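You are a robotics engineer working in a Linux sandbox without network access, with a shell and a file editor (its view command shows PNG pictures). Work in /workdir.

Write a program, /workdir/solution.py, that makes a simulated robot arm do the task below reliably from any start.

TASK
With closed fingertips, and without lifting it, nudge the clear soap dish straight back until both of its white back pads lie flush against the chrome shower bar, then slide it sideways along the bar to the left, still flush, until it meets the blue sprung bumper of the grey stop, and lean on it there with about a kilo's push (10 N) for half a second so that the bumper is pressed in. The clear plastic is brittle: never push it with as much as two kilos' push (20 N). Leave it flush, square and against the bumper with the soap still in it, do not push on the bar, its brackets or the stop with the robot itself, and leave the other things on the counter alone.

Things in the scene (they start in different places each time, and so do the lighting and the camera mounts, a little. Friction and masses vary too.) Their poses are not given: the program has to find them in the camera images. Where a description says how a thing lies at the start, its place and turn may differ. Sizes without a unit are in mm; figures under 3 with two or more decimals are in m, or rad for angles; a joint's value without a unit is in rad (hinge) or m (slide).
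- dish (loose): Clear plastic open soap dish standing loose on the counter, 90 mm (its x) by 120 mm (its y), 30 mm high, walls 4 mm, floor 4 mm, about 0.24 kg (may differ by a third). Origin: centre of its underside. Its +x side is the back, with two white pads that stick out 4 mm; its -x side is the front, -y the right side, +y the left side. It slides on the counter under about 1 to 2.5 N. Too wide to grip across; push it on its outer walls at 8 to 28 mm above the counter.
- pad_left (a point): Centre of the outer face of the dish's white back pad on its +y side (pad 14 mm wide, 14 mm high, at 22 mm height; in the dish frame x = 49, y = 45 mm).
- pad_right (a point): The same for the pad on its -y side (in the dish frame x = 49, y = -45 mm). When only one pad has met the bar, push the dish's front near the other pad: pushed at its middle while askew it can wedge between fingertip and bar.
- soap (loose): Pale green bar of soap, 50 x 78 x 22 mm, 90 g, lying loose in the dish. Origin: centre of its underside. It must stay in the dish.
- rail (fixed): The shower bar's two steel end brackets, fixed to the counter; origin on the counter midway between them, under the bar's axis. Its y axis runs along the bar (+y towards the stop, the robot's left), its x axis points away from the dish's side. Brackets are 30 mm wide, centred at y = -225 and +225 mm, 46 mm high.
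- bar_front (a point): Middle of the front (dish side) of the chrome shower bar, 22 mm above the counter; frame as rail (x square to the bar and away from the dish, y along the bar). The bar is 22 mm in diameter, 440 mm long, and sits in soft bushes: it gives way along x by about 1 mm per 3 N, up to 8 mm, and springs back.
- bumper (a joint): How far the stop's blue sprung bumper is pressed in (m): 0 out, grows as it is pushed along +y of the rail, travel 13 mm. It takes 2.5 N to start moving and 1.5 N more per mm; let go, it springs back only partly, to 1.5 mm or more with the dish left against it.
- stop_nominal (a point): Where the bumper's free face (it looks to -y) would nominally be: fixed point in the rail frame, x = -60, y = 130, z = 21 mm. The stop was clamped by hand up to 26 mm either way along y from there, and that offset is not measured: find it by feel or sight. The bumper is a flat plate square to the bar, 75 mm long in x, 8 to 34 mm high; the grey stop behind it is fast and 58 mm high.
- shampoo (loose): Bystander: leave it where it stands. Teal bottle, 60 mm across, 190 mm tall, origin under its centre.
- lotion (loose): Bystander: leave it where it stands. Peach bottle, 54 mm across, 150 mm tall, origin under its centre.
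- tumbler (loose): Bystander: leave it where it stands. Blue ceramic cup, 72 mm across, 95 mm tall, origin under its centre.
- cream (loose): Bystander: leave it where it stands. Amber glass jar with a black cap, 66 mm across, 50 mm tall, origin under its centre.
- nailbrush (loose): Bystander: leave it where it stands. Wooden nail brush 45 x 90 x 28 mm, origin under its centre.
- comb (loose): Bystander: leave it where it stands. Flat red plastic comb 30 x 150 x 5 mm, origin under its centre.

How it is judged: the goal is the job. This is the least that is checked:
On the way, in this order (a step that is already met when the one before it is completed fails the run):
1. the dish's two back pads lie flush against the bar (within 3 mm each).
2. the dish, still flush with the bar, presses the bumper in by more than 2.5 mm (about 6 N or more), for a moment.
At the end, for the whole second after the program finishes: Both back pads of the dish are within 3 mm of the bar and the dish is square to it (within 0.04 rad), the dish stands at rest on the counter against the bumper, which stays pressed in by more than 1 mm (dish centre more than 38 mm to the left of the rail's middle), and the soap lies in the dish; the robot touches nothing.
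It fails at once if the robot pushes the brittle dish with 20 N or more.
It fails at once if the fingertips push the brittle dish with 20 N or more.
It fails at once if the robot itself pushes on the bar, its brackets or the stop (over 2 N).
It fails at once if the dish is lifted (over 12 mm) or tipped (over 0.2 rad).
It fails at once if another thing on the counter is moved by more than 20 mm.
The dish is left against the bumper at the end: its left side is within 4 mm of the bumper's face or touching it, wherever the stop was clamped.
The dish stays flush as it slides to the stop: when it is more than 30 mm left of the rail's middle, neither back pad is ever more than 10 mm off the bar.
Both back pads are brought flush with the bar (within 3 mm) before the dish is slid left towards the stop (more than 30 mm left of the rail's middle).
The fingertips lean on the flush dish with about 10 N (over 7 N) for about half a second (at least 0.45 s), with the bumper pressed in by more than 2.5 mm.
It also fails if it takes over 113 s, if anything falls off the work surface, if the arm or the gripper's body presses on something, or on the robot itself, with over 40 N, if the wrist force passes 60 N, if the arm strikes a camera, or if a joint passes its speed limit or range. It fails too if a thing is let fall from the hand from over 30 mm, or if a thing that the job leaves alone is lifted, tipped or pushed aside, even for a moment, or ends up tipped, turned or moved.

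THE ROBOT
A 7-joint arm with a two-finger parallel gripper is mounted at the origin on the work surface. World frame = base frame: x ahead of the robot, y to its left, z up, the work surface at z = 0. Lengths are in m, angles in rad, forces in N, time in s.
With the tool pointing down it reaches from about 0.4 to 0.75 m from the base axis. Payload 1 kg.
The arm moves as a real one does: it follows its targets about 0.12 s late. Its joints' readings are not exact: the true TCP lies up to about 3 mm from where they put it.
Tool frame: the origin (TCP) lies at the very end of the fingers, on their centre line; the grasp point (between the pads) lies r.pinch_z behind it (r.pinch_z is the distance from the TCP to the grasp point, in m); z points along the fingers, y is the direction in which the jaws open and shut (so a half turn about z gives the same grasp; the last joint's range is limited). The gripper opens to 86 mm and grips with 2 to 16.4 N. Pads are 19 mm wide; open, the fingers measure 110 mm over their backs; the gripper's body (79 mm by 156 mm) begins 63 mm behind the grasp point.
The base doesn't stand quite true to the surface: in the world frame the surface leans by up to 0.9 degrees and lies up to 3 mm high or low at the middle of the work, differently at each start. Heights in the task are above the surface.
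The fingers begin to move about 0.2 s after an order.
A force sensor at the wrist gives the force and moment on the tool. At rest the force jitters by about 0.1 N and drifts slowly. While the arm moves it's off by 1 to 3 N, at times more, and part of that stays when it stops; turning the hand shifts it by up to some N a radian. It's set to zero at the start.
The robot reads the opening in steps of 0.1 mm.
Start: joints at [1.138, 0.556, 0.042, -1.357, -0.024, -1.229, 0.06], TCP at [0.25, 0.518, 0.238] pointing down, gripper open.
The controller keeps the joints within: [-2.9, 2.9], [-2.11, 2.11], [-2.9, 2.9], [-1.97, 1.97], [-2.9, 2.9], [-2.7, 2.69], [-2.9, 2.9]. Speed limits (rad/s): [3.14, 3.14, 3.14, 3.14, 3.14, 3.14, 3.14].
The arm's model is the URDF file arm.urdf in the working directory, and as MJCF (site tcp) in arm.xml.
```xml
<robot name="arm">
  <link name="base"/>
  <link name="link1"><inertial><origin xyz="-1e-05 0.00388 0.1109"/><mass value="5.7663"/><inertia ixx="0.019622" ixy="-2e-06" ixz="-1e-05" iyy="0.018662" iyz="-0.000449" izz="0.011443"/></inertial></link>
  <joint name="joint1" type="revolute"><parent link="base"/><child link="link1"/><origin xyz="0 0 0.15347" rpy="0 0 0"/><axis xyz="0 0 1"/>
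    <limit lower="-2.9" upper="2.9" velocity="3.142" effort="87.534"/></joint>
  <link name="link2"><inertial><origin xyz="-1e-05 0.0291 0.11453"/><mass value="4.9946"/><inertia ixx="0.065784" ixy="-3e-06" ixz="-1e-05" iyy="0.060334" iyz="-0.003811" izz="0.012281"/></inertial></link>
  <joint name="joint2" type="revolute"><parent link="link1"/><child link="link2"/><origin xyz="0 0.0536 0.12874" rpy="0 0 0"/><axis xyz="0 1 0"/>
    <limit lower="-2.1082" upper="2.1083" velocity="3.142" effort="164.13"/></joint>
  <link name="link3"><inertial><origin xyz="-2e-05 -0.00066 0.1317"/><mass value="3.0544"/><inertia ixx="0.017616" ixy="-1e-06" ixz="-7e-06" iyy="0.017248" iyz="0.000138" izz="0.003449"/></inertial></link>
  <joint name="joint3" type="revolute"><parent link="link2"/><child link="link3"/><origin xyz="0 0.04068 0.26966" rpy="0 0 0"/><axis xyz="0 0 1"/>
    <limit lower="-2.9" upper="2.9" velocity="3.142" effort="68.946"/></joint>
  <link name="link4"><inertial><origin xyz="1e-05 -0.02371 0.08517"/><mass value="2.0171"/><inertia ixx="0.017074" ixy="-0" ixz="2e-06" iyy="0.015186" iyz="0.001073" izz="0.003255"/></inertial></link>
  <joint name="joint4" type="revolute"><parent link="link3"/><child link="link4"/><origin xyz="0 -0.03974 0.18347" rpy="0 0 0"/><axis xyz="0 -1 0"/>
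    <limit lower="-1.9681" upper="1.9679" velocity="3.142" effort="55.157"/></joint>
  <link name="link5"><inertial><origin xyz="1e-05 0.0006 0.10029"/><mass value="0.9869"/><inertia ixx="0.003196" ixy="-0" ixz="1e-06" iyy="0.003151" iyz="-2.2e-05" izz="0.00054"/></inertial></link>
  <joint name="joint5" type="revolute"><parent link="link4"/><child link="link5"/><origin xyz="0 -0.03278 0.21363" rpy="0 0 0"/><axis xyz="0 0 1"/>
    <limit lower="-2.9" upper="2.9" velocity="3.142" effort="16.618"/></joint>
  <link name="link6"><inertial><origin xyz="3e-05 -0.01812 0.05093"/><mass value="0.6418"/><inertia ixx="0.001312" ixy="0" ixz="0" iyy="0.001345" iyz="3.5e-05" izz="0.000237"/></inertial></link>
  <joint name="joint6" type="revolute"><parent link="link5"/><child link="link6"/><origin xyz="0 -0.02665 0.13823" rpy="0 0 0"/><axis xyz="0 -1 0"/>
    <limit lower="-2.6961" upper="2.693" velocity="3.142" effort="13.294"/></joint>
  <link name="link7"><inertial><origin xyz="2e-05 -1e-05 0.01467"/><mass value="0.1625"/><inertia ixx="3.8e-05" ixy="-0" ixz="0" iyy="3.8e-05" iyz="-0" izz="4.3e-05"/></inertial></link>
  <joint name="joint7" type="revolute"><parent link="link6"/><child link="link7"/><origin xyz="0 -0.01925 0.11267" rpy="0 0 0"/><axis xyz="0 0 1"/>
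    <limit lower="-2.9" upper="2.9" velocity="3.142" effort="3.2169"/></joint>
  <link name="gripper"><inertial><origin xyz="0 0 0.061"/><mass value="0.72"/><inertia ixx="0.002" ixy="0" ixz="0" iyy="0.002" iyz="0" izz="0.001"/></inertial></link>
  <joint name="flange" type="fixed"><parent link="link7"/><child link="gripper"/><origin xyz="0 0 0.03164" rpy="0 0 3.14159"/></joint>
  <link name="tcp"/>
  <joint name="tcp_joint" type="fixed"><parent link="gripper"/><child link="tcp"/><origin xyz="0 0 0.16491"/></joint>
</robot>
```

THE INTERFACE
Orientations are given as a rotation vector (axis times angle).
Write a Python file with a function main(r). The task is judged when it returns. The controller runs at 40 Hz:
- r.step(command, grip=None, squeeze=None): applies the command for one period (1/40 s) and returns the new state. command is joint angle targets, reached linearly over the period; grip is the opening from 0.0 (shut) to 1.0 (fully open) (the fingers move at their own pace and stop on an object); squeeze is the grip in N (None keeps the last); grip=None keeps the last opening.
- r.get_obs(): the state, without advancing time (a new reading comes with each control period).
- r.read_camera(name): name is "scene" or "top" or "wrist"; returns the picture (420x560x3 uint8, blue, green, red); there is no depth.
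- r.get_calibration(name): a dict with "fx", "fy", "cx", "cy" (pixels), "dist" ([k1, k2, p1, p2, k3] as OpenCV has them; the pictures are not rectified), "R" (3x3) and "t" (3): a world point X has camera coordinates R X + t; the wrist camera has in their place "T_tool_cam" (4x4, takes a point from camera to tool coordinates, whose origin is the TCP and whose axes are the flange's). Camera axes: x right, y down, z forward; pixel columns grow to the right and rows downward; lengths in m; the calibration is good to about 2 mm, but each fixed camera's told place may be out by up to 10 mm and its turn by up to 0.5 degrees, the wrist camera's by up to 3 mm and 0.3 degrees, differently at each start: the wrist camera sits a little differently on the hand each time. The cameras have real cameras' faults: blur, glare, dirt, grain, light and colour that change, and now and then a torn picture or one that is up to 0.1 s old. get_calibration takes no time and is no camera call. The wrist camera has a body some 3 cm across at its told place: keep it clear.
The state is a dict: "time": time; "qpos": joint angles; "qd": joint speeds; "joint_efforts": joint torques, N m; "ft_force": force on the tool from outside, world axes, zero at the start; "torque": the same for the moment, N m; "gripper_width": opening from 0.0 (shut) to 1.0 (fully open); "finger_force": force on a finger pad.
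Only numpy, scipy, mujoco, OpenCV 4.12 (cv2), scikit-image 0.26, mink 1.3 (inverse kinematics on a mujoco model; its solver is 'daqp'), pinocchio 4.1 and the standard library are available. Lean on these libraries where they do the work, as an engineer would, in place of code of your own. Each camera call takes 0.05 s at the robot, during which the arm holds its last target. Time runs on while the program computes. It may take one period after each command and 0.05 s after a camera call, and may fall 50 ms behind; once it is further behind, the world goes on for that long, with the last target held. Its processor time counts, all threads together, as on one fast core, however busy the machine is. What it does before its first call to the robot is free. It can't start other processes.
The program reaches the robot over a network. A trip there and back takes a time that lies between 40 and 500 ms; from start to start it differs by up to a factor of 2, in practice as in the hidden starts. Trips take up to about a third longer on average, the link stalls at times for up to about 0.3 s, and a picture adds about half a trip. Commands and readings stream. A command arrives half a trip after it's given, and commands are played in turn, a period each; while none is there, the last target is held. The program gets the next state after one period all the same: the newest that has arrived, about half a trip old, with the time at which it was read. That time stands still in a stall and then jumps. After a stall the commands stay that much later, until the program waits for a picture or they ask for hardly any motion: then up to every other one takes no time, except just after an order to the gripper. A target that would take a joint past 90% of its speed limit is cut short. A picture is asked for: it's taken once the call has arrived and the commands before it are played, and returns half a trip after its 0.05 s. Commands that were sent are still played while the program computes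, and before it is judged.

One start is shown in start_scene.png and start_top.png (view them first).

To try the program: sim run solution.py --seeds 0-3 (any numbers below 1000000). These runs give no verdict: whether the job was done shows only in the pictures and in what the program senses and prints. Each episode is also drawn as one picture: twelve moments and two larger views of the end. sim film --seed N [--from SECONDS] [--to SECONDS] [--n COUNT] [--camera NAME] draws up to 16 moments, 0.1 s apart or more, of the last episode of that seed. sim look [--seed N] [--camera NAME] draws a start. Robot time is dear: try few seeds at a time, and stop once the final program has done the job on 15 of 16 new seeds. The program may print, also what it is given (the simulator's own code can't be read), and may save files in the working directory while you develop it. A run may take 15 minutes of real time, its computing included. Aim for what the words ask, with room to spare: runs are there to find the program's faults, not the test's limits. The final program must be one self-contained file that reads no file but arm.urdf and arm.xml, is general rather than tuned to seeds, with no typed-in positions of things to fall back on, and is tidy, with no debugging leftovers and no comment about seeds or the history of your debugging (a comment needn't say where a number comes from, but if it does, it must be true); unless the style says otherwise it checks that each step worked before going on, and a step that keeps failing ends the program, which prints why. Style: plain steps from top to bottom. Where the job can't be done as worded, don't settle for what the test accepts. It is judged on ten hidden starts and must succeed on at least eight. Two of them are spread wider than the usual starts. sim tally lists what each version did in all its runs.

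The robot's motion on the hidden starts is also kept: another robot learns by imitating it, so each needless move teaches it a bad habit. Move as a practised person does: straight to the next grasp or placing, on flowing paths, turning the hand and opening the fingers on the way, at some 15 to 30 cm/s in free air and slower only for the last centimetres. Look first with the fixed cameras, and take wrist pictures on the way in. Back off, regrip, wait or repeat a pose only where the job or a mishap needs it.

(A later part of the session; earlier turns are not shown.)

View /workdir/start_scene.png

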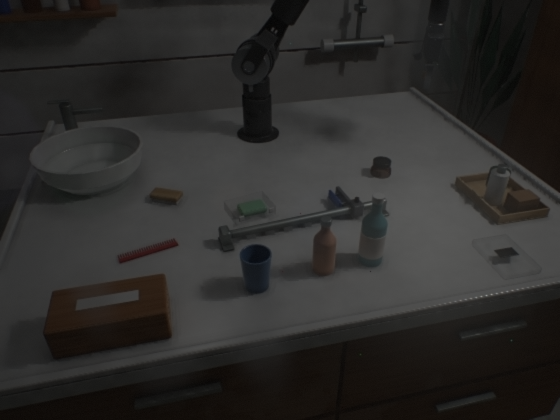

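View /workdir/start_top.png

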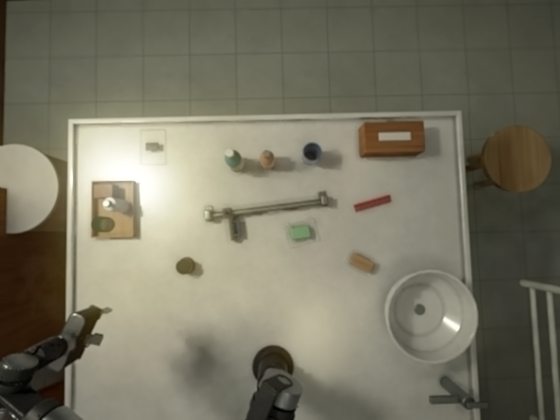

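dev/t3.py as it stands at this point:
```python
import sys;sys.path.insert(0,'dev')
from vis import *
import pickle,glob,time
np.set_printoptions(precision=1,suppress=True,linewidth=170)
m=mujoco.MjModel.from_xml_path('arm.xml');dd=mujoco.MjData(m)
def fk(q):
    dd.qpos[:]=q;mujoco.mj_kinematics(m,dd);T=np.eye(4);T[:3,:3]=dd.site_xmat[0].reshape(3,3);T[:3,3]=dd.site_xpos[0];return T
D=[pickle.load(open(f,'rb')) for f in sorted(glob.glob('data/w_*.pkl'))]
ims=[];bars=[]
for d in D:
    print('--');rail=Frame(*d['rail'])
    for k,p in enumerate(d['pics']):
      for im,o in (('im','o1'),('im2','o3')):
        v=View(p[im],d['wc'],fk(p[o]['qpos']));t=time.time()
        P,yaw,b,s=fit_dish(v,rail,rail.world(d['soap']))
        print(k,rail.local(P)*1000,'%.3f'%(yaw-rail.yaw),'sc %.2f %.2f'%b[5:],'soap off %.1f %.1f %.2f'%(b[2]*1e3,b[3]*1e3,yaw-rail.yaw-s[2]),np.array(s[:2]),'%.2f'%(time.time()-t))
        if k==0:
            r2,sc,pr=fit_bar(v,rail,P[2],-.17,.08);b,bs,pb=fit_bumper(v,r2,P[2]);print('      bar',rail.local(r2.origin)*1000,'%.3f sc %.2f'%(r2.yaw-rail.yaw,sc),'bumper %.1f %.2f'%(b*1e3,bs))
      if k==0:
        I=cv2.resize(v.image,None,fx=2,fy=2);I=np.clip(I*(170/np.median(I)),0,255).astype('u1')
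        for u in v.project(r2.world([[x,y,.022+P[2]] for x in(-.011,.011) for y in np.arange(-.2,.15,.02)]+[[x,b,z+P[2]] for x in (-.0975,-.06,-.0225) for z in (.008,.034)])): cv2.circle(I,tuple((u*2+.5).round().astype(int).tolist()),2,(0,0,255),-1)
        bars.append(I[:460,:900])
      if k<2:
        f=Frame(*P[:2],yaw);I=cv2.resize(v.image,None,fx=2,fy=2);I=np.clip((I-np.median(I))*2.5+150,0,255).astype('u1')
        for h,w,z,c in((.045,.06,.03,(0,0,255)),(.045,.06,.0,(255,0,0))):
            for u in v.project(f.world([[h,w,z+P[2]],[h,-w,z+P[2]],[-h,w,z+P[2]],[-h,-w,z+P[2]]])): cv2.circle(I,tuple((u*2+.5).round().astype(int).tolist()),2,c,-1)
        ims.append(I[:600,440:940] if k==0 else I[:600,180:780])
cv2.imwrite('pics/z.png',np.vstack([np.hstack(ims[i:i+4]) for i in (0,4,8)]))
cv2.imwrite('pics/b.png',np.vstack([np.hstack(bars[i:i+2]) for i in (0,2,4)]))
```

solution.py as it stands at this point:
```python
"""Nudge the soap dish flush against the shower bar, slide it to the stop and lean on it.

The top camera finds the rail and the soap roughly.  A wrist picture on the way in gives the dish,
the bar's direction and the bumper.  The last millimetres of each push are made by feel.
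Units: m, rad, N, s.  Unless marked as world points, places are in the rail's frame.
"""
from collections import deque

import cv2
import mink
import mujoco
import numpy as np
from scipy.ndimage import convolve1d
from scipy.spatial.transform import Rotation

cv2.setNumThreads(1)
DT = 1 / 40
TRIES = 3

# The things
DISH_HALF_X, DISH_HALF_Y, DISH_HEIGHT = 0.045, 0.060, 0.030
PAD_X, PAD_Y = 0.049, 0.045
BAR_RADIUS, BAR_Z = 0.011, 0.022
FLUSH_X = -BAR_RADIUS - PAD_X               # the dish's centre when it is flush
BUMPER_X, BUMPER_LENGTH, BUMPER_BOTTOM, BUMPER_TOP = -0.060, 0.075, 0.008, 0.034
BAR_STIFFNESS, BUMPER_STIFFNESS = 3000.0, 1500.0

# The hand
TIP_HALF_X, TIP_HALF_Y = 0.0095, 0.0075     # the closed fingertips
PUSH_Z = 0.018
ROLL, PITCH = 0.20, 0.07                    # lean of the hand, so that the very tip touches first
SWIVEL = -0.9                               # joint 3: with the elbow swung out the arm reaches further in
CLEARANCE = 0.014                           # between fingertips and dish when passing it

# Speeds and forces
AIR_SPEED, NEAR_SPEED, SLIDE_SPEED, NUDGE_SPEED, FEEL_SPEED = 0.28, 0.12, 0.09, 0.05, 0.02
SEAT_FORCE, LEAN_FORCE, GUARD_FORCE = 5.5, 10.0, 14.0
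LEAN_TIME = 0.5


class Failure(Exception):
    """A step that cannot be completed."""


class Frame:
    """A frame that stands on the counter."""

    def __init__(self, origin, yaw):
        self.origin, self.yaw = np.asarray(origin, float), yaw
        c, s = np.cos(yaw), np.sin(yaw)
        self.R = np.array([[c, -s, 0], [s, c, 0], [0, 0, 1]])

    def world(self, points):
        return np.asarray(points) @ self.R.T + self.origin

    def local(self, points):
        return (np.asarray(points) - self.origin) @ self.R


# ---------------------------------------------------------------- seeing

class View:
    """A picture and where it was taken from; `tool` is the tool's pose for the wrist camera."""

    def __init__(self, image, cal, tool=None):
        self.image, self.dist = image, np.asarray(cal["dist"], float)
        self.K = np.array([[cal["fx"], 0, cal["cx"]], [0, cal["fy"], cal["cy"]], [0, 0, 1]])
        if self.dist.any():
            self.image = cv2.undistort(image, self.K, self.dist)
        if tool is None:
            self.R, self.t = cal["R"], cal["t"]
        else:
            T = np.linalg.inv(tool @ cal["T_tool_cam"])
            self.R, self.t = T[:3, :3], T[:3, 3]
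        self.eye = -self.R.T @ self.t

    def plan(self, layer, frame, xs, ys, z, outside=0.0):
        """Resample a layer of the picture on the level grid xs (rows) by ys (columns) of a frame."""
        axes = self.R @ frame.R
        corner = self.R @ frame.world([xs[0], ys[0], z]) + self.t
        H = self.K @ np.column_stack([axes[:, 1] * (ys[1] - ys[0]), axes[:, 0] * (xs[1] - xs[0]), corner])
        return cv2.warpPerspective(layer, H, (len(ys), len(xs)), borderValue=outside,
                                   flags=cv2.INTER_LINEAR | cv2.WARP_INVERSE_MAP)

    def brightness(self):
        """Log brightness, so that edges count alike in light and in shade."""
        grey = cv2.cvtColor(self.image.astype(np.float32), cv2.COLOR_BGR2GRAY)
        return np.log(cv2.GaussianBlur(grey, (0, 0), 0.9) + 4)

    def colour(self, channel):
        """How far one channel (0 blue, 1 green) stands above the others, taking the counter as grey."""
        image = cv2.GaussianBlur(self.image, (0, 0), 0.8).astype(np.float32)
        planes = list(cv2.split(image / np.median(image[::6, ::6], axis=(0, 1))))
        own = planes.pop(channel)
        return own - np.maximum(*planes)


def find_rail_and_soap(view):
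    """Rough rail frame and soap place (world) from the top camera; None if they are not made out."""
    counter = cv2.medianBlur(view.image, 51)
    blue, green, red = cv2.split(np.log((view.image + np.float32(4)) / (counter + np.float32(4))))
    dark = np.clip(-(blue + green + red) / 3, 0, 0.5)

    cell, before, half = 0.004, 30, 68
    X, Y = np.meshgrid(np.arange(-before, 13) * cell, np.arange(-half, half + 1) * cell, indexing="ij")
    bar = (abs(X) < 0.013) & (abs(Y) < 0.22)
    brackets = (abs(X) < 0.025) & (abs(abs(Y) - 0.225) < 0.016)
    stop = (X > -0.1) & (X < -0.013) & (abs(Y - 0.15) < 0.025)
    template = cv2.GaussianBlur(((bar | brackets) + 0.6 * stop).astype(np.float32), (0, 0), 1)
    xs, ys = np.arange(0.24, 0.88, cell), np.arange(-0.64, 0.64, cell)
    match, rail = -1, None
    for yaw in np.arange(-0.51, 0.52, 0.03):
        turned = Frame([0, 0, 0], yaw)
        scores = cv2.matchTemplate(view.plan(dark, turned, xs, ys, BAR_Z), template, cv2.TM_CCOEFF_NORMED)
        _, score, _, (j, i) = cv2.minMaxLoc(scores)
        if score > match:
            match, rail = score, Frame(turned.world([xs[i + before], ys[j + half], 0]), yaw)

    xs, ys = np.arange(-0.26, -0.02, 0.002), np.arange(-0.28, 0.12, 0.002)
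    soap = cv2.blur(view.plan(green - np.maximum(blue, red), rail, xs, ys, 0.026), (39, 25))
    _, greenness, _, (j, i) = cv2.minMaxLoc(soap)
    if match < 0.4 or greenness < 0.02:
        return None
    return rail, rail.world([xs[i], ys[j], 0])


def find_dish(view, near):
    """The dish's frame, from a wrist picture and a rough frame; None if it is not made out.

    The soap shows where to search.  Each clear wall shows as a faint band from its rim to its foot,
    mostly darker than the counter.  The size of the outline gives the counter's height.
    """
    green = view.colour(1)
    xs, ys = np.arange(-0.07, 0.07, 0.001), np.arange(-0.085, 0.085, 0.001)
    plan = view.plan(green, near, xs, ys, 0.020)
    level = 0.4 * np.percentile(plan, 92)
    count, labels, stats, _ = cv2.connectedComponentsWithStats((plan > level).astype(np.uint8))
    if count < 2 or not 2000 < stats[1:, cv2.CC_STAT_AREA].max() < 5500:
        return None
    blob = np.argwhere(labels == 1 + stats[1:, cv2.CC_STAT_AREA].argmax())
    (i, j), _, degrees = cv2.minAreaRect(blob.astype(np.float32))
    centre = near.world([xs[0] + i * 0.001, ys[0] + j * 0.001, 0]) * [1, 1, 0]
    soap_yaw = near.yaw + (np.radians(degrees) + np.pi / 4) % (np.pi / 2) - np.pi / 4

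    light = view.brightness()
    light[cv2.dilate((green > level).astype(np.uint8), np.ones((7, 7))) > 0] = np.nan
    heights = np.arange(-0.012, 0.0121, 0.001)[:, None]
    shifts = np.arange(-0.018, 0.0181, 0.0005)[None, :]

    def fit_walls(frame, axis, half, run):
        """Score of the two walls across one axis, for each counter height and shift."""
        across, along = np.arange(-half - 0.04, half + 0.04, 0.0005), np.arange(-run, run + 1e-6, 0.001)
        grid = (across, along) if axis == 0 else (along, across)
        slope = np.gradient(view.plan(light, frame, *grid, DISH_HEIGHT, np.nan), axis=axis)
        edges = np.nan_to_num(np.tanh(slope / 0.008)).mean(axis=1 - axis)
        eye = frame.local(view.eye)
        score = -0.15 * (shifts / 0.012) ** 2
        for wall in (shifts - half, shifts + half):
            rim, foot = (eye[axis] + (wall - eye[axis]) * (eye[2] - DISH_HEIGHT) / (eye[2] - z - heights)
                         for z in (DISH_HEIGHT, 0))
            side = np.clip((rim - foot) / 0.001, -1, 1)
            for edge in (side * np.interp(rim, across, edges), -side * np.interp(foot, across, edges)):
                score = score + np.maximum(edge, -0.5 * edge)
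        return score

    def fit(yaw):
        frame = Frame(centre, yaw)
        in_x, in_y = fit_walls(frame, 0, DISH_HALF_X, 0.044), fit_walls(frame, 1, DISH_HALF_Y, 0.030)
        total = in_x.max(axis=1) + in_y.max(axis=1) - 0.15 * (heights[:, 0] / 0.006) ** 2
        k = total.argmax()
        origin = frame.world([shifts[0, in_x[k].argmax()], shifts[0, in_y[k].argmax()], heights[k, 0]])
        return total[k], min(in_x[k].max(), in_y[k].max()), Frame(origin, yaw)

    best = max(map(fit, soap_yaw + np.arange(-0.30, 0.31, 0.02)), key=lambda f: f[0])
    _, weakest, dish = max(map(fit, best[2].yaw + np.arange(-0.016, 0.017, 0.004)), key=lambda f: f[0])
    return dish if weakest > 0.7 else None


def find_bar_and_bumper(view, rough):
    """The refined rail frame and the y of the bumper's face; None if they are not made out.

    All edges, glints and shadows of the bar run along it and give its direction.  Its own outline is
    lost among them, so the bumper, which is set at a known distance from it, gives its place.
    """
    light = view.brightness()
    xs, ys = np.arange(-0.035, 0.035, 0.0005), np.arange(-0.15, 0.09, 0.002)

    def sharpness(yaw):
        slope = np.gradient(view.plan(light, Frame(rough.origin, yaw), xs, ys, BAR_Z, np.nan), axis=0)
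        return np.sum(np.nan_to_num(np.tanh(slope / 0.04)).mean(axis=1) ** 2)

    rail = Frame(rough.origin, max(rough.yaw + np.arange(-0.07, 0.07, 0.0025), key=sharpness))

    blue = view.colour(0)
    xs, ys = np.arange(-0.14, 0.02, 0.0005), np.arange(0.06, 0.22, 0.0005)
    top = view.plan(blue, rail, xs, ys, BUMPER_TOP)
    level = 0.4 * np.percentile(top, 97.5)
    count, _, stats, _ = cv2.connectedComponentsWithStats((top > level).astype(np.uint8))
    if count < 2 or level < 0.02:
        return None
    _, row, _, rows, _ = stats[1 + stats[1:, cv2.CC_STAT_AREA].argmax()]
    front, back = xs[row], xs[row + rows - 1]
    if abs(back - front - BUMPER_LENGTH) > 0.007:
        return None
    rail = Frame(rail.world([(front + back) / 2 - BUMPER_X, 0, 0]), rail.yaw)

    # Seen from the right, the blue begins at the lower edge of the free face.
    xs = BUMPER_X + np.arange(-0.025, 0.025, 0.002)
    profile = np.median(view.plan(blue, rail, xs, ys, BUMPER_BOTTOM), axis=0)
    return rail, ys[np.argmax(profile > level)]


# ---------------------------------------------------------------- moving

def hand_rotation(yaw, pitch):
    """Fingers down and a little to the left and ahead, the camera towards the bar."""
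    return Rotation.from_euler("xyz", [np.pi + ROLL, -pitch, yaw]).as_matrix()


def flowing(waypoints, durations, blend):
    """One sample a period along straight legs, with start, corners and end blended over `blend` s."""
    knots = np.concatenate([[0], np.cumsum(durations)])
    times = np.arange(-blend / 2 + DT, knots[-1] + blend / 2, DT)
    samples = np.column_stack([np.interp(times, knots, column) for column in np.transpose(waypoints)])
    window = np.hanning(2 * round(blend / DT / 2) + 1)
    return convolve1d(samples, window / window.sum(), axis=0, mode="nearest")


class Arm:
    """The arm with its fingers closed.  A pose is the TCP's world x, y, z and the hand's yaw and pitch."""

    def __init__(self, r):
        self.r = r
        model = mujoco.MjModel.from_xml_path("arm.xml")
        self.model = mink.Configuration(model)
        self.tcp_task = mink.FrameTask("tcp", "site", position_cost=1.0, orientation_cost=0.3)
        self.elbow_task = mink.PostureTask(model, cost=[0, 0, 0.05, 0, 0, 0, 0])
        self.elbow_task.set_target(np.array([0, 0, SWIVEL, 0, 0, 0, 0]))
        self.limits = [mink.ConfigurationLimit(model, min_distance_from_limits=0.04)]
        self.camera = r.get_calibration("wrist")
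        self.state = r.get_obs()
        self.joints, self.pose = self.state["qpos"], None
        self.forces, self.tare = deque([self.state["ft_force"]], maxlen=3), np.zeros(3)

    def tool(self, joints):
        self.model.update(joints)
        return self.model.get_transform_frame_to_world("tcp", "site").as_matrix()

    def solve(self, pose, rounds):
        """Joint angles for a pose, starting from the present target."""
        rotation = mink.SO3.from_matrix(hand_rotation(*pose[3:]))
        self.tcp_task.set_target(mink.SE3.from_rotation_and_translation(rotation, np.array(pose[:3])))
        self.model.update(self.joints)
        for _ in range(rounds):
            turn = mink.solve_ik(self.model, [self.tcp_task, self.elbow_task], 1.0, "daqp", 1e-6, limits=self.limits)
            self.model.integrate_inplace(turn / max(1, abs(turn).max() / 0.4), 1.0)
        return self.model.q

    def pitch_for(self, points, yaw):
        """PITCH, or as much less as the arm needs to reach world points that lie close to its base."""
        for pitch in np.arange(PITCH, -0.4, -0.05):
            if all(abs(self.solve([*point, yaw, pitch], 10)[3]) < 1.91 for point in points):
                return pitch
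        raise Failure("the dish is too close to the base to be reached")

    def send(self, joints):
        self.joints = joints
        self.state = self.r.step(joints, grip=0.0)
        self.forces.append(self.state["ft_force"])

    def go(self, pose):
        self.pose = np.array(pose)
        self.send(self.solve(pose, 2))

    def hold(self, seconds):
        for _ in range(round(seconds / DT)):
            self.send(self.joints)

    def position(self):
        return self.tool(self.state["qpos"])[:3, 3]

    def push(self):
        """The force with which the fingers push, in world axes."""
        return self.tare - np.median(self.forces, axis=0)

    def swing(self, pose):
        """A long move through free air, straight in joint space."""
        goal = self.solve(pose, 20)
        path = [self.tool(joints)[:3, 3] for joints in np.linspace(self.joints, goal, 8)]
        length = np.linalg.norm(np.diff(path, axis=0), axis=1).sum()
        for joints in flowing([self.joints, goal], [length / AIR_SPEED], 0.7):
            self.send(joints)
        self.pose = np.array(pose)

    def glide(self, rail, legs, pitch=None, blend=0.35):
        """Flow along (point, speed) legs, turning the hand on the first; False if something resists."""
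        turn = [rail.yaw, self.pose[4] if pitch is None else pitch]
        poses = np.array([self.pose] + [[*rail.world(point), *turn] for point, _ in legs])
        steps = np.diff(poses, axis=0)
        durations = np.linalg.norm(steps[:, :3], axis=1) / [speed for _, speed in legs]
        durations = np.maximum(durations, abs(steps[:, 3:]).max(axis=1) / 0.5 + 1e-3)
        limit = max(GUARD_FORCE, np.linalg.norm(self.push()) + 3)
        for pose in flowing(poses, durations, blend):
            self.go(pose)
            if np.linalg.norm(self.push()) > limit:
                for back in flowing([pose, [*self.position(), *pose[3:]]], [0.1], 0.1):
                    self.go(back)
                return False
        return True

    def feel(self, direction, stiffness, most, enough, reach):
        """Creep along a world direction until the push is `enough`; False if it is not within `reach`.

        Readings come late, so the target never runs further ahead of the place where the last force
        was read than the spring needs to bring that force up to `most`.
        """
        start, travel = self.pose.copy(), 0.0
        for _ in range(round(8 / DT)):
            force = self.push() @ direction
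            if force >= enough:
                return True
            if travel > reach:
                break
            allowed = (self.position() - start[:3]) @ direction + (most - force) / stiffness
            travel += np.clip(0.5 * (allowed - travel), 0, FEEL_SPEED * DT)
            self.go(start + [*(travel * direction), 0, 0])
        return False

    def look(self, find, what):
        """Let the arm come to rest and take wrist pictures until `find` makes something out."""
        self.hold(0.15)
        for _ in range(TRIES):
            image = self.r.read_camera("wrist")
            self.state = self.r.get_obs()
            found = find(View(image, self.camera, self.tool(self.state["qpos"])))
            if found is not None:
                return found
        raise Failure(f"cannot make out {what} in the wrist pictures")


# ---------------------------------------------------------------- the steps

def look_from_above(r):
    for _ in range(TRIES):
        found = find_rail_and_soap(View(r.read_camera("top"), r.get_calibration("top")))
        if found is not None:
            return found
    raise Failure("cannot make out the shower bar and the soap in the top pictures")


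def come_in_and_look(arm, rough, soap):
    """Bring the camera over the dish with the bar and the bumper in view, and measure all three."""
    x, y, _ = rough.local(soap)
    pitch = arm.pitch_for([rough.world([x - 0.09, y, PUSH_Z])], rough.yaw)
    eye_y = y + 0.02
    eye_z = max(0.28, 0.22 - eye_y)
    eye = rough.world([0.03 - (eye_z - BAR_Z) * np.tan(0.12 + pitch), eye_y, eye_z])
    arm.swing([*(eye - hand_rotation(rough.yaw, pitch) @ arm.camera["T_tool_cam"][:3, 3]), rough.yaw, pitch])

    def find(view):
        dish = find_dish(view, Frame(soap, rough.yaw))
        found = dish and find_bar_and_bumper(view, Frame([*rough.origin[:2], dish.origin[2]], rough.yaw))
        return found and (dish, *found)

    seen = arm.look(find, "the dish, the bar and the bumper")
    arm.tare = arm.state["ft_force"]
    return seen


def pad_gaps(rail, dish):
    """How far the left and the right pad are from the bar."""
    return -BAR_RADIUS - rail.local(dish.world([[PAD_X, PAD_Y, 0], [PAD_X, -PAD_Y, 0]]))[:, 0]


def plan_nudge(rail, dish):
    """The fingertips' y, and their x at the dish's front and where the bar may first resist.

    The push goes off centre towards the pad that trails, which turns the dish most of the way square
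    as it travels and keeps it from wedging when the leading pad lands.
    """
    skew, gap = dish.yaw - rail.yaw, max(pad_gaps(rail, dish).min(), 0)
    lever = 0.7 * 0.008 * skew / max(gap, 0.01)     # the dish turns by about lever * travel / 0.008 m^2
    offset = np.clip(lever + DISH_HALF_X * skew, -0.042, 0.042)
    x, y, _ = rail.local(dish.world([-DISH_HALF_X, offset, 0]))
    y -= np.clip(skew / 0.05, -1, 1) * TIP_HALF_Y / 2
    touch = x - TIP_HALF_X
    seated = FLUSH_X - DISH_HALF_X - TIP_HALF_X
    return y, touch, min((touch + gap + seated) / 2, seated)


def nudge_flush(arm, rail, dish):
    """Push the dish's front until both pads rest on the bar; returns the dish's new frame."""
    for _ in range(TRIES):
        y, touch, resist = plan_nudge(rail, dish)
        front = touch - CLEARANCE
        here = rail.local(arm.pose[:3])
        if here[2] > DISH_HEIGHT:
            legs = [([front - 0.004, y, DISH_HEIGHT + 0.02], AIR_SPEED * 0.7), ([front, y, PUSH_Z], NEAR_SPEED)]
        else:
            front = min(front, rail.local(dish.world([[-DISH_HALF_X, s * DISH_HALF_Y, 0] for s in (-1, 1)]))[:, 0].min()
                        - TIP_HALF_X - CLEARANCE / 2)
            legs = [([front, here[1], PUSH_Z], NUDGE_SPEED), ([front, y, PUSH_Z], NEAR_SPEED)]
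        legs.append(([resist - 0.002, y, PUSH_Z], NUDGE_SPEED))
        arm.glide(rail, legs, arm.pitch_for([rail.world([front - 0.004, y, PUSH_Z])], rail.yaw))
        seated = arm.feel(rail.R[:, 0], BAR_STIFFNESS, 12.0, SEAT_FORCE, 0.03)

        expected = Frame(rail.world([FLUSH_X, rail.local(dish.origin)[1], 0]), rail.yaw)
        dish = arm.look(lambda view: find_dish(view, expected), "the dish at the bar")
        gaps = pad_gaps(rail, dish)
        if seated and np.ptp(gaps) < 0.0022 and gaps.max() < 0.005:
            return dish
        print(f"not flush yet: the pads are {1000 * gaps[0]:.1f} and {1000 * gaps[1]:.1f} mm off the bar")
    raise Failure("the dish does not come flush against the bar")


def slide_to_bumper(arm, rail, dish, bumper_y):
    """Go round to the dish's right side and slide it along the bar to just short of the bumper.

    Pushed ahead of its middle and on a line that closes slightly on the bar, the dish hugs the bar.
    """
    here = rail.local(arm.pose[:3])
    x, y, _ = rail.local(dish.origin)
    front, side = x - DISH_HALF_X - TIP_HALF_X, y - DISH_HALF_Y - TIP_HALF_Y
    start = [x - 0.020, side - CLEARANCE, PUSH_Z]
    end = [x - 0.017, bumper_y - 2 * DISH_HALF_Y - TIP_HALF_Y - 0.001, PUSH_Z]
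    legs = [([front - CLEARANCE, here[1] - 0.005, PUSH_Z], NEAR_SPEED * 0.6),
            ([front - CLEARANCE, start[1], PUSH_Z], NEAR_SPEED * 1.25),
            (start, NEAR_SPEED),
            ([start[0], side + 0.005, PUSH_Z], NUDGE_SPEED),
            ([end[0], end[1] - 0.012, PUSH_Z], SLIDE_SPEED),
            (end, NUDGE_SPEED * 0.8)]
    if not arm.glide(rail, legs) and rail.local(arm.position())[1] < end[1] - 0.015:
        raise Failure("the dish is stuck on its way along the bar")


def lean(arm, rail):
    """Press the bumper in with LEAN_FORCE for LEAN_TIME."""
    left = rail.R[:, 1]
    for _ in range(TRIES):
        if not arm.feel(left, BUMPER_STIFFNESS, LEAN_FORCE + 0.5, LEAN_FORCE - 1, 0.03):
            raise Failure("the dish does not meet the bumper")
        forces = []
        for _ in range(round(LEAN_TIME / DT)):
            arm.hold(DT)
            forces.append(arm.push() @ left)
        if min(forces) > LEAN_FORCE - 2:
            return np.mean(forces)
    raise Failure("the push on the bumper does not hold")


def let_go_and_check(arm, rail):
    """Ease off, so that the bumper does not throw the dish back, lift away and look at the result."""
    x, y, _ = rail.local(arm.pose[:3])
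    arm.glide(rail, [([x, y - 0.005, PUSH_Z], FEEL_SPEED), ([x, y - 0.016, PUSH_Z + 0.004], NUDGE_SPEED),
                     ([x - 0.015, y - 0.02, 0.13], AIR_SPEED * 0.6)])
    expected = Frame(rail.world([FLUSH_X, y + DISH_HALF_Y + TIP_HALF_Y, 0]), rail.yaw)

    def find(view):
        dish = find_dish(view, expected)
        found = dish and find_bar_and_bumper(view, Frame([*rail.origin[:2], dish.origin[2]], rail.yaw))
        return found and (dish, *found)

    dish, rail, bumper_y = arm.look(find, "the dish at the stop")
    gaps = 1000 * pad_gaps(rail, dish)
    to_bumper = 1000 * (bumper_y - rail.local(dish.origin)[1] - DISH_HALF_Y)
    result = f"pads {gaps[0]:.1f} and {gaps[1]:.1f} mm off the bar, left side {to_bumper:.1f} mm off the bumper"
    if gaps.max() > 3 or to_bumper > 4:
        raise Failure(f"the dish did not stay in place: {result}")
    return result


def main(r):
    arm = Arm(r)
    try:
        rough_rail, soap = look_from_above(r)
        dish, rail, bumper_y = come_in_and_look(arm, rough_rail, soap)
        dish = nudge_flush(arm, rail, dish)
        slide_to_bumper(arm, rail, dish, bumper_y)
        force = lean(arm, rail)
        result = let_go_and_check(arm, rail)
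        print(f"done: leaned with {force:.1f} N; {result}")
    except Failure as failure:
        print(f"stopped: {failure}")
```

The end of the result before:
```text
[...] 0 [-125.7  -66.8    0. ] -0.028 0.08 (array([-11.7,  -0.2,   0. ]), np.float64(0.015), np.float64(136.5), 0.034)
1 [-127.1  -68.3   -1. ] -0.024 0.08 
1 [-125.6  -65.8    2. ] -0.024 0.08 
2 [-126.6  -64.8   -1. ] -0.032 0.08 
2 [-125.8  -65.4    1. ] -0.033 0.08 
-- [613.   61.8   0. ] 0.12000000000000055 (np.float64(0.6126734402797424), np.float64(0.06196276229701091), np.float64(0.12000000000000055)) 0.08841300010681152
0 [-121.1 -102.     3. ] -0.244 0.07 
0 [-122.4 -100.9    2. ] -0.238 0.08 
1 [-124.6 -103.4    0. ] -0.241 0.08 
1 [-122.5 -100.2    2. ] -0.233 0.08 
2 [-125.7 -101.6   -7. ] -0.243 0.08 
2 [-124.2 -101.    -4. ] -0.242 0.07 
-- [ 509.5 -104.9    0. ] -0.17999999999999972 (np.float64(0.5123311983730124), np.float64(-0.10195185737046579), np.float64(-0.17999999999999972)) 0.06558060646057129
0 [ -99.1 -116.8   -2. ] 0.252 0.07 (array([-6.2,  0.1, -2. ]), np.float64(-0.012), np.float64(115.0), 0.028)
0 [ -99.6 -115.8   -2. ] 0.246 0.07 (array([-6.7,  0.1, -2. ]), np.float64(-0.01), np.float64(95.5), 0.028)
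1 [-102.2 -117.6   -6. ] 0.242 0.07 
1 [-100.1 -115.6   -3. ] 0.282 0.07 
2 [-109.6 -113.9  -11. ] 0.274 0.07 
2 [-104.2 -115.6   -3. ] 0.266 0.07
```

```bash
cd /workdir; sed -i 's/level = 0.4 \* np.percentile(top, 97.5)/level = 0.35 * np.percentile(top, 99.5)/' solution.py
cat > dev/rec.py <<'E'

# ---- development recorder
import pickle as _pk, time as _tm
_main = main
_L = dict(steps=[], views=[], ev=[])
class _R:
    def __init__(s, r): s._r = r
    def __getattr__(s, a): return getattr(s._r, a)
    def step(s, q, **k):
        o = s._r.step(q, **k); _L['steps'].append((np.array(q), o)); return o
def _plain(x):
    if isinstance(x, Frame): return ('F', x.origin.copy(), x.yaw)
    if isinstance(x, View): return ('V', x.image, x.K, x.R, x.t)
    if isinstance(x, (tuple, list)): return [_plain(a) for a in x]
    return None if isinstance(x, (Arm, _R)) else x
def _wrap(name):
    f = globals()[name]
    def g(*a):
        e = dict(name=name, i0=len(_L['steps']), args=_plain(a)); _L['ev'].append(e)
        out = f(*a); e['out'] = _plain(out); e['i1'] = len(_L['steps']); return out
    globals()[name] = g
for _n in 'find_rail_and_soap find_dish find_bar_and_bumper come_in_and_look plan_nudge nudge_flush slide_to_bumper lean let_go_and_check'.split(): _wrap(_n)
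def main(r):
    try: _main(_R(r))
    finally:
        n = 'data/r_%d.pkl' % (_tm.time() * 1000); _pk.dump(_L, open(n, 'wb')); print(n)
E
cat > dev/run.sh <<'E'
cd /workdir; cat solution.py dev/rec.py $2 > dev/recorded.py; sim run dev/recorded.py --seeds $1
E
cat > dev/show.py <<'E'
import sys;sys.path.insert(0,'.')
from solution import *
import pickle,glob
np.set_printoptions(precision=1,suppress=True,linewidth=170)
m=mujoco.MjModel.from_xml_path('arm.xml');dd=mujoco.MjData(m)
def fk(q):
    dd.qpos[:]=q;mujoco.mj_kinematics(m,dd);return dd.site_xpos[0].copy()
F=lambda f:Frame(f[1],f[2])
def V(v):
    o=View.__new__(View);o.image,o.K,o.R,o.t=v[1:];o.eye=-o.R.T@o.t;return o
def load(f): return pickle.load(open(f,'rb'))
def plot(L,rail,W=560,H=420):
    I=np.full((H,W,3),255,'u1');S=L['steps'];T=np.array([o['time'] for q,o in S]);f=-np.array([o['ft_force'] for q,o in S])@rail.R
    P=np.array([fk(o['qpos']) for q,o in S]);v=np.r_[0,np.linalg.norm(np.diff(P,axis=0),axis=1)/np.maximum(np.diff(T),.02)]
    X=T/T[-1]*W;Y=lambda a:H-60-a*20
    for a in (0,5,7,10,15): cv2.line(I,(0,Y(a)),(W,Y(a)),(200,200,200));cv2.putText(I,str(a),(0,Y(a)),0,.4,(0,0,0))
    for t in range(int(T[-1])+1): cv2.line(I,(int(t/T[-1]*W),0),(int(t/T[-1]*W),H),(230,230,230))
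    for a,c in ((v*50,(150,150,150)),(f[:,2],(255,0,0)),(f[:,0],(0,0,255)),(f[:,1],(0,160,0))): cv2.polylines(I,[np.c_[X,Y(a)].astype('i4')],False,c)
    return I
if __name__=='__main__':
  fs=sorted(glob.glob('data/r_*.pkl'))[-int(sys.argv[1]):];rows=[]
  for f in fs:
    L=load(f);print('==',f);ims=[];rail=None
    for e in L['ev']:
        if e['name']=='come_in_and_look' and 'out' in e: rail=F(e['out'][1]);print(' rail',rail.origin*1e3,'%.3f'%rail.yaw,'bumper %.1f'%(e['out'][2]*1e3))
    rail=rail or F(L['ev'][0]['out'][0])
    for e in L['ev']:
        o=e.get('out')
        if e['name']=='find_dish':
            v=V(e['args'][0]);I=np.clip(v.image*(160/np.median(v.image)),0,255).astype('u1');ims.append(I)
            if o:
                D=F(o);print(' dish',rail.local(D.origin)*1e3,'%.3f'%(D.yaw-rail.yaw))
                for u in v.project(D.world([[a*.045,b*.06,z] for a in(-1,1) for b in(-1,1) for z in(0,.03)])) if 0 else ((D.world([[a*.045,b*.06,z] for a in(-1,1) for b in(-1,1) for z in(0,.03)])@v.R.T+v.t)@v.K.T): cv2.circle(I,tuple((u[:2]/u[2]).round().astype(int).tolist()),1,(0,0,255),-1)
            else: print(' dish None')
        if e['name']=='find_bar_and_bumper':
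            if o:
                R=F(o[0]);print(' bar',rail.local(R.origin)*1e3,'%.3f'%(R.yaw-rail.yaw),'bumper %.1f'%(o[1]*1e3))
                for u in (R.world([[x,y,.022] for x in(-.011,.011) for y in np.arange(-.2,.15,.02)]+[[x,o[1],z] for x in (-.0975,-.06,-.0225) for z in (.008,.034)])@v.R.T+v.t)@v.K.T: cv2.circle(I,tuple((u[:2]/u[2]).round().astype(int).tolist()),1,(0,255,255),-1)
            else: print(' bar None')
        if e['name']=='plan_nudge': print(' plan',np.array(o)*1e3)
        if e['name'] in('nudge_flush','lean') and 'i1' in e: print(' ',e['name'],'end',rail.local(fk(L['steps'][e['i1']-1][1]['qpos']))*1e3)
    T=np.array([o['time'] for q,o in L['steps']]);fo=-np.array([o['ft_force'] for q,o in L['steps']])@rail.R
    print('  peak',fo.max(0),'t>7 %.2f t>8.5 %.2f'%tuple(np.ptp(T[fo[:,1]>a]) if (fo[:,1]>a).any() else 0 for a in (7,8.5)),'final',fo[-1],'T %.1f'%T[-1])
    ims=(ims[:1]+ims[-2:]+[np.zeros((420,560,3),'u1')]*3)[:3];rows.append(np.hstack(ims+[plot(L,rail)]))
    if len(sys.argv)>2:
        for i,(q,o) in list(enumerate(L['steps']))[100::2]: print(i,'%.2f'%o['time'],rail.local(fk(q))*1e3,rail.local(fk(o['qpos']))*1e3,fo[i])
  for k in range(0,len(rows),4): cv2.imwrite('pics/s%d.png'%(k//4),np.vstack(rows[k:k+4]))
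E
bash dev/run.sh 9-10; python3 dev/show.py 2;
```

View /workdir/pics/s0.png

```text
seed 9: ran (21.21 s, 0.12 s of it while the program computed)
  peaks (forces smoothed over 0.04 s; joint_speed as a share of its limit): {'wrist_N': 5.96, 'joint_speed': 0.2}
  printed:
    stopped: the dish does not meet the bumper
    data/r_1799215670086.pkl
seed 10: ran (21.62 s, 0.21 s of it while the program computed)
  peaks (forces smoothed over 0.04 s; joint_speed as a share of its limit): {'wrist_N': 7.39, 'joint_speed': 0.2}
  printed:
    stopped: the dish does not meet the bumper
    data/r_1799215667717.pkl
seed 9 drawn, picture: /workdir/pics/film_12_9.png
seed 10 drawn, picture: /workdir/pics/film_12_10.png
2 run
== data/r_1799215667717.pkl
 rail [641.4 -68.8   3. ] -0.137 bumper 136.0
 dish [-114.   -64.7    0. ] -0.048
 bar [0. 0. 0.] 0.000 bumper 136.0
  nudge_flush end [-111.5  -65.8   18.1]
 plan [ -66.3 -168.8 -115.7]
 dish [-59.6 -61.7  -1. ] -0.006
  peak [6.  5.9 1.3] t>7 0.00 t>8.5 0.00 final [ 1.   5.6 -1.3] T 20.1
== data/r_1799215670086.pkl
 rail [577.  -24.5   2. ] 0.113 bumper 146.0
 dish [-95.4 -49.5   0. ] -0.283
 bar [0. 0. 0.] 0.000 bumper 146.0
  nudge_flush end [-113.4  -73.8   18. ]
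 plan [ -73.5 -159.9 -124.8]
 dish [-59.7 -33.3   0. ] 0.002
  peak [6.1 7.1 1.8] t>7 3.54 t>8.5 0.00 final [0.6 7.  0.6] T 19.8
```

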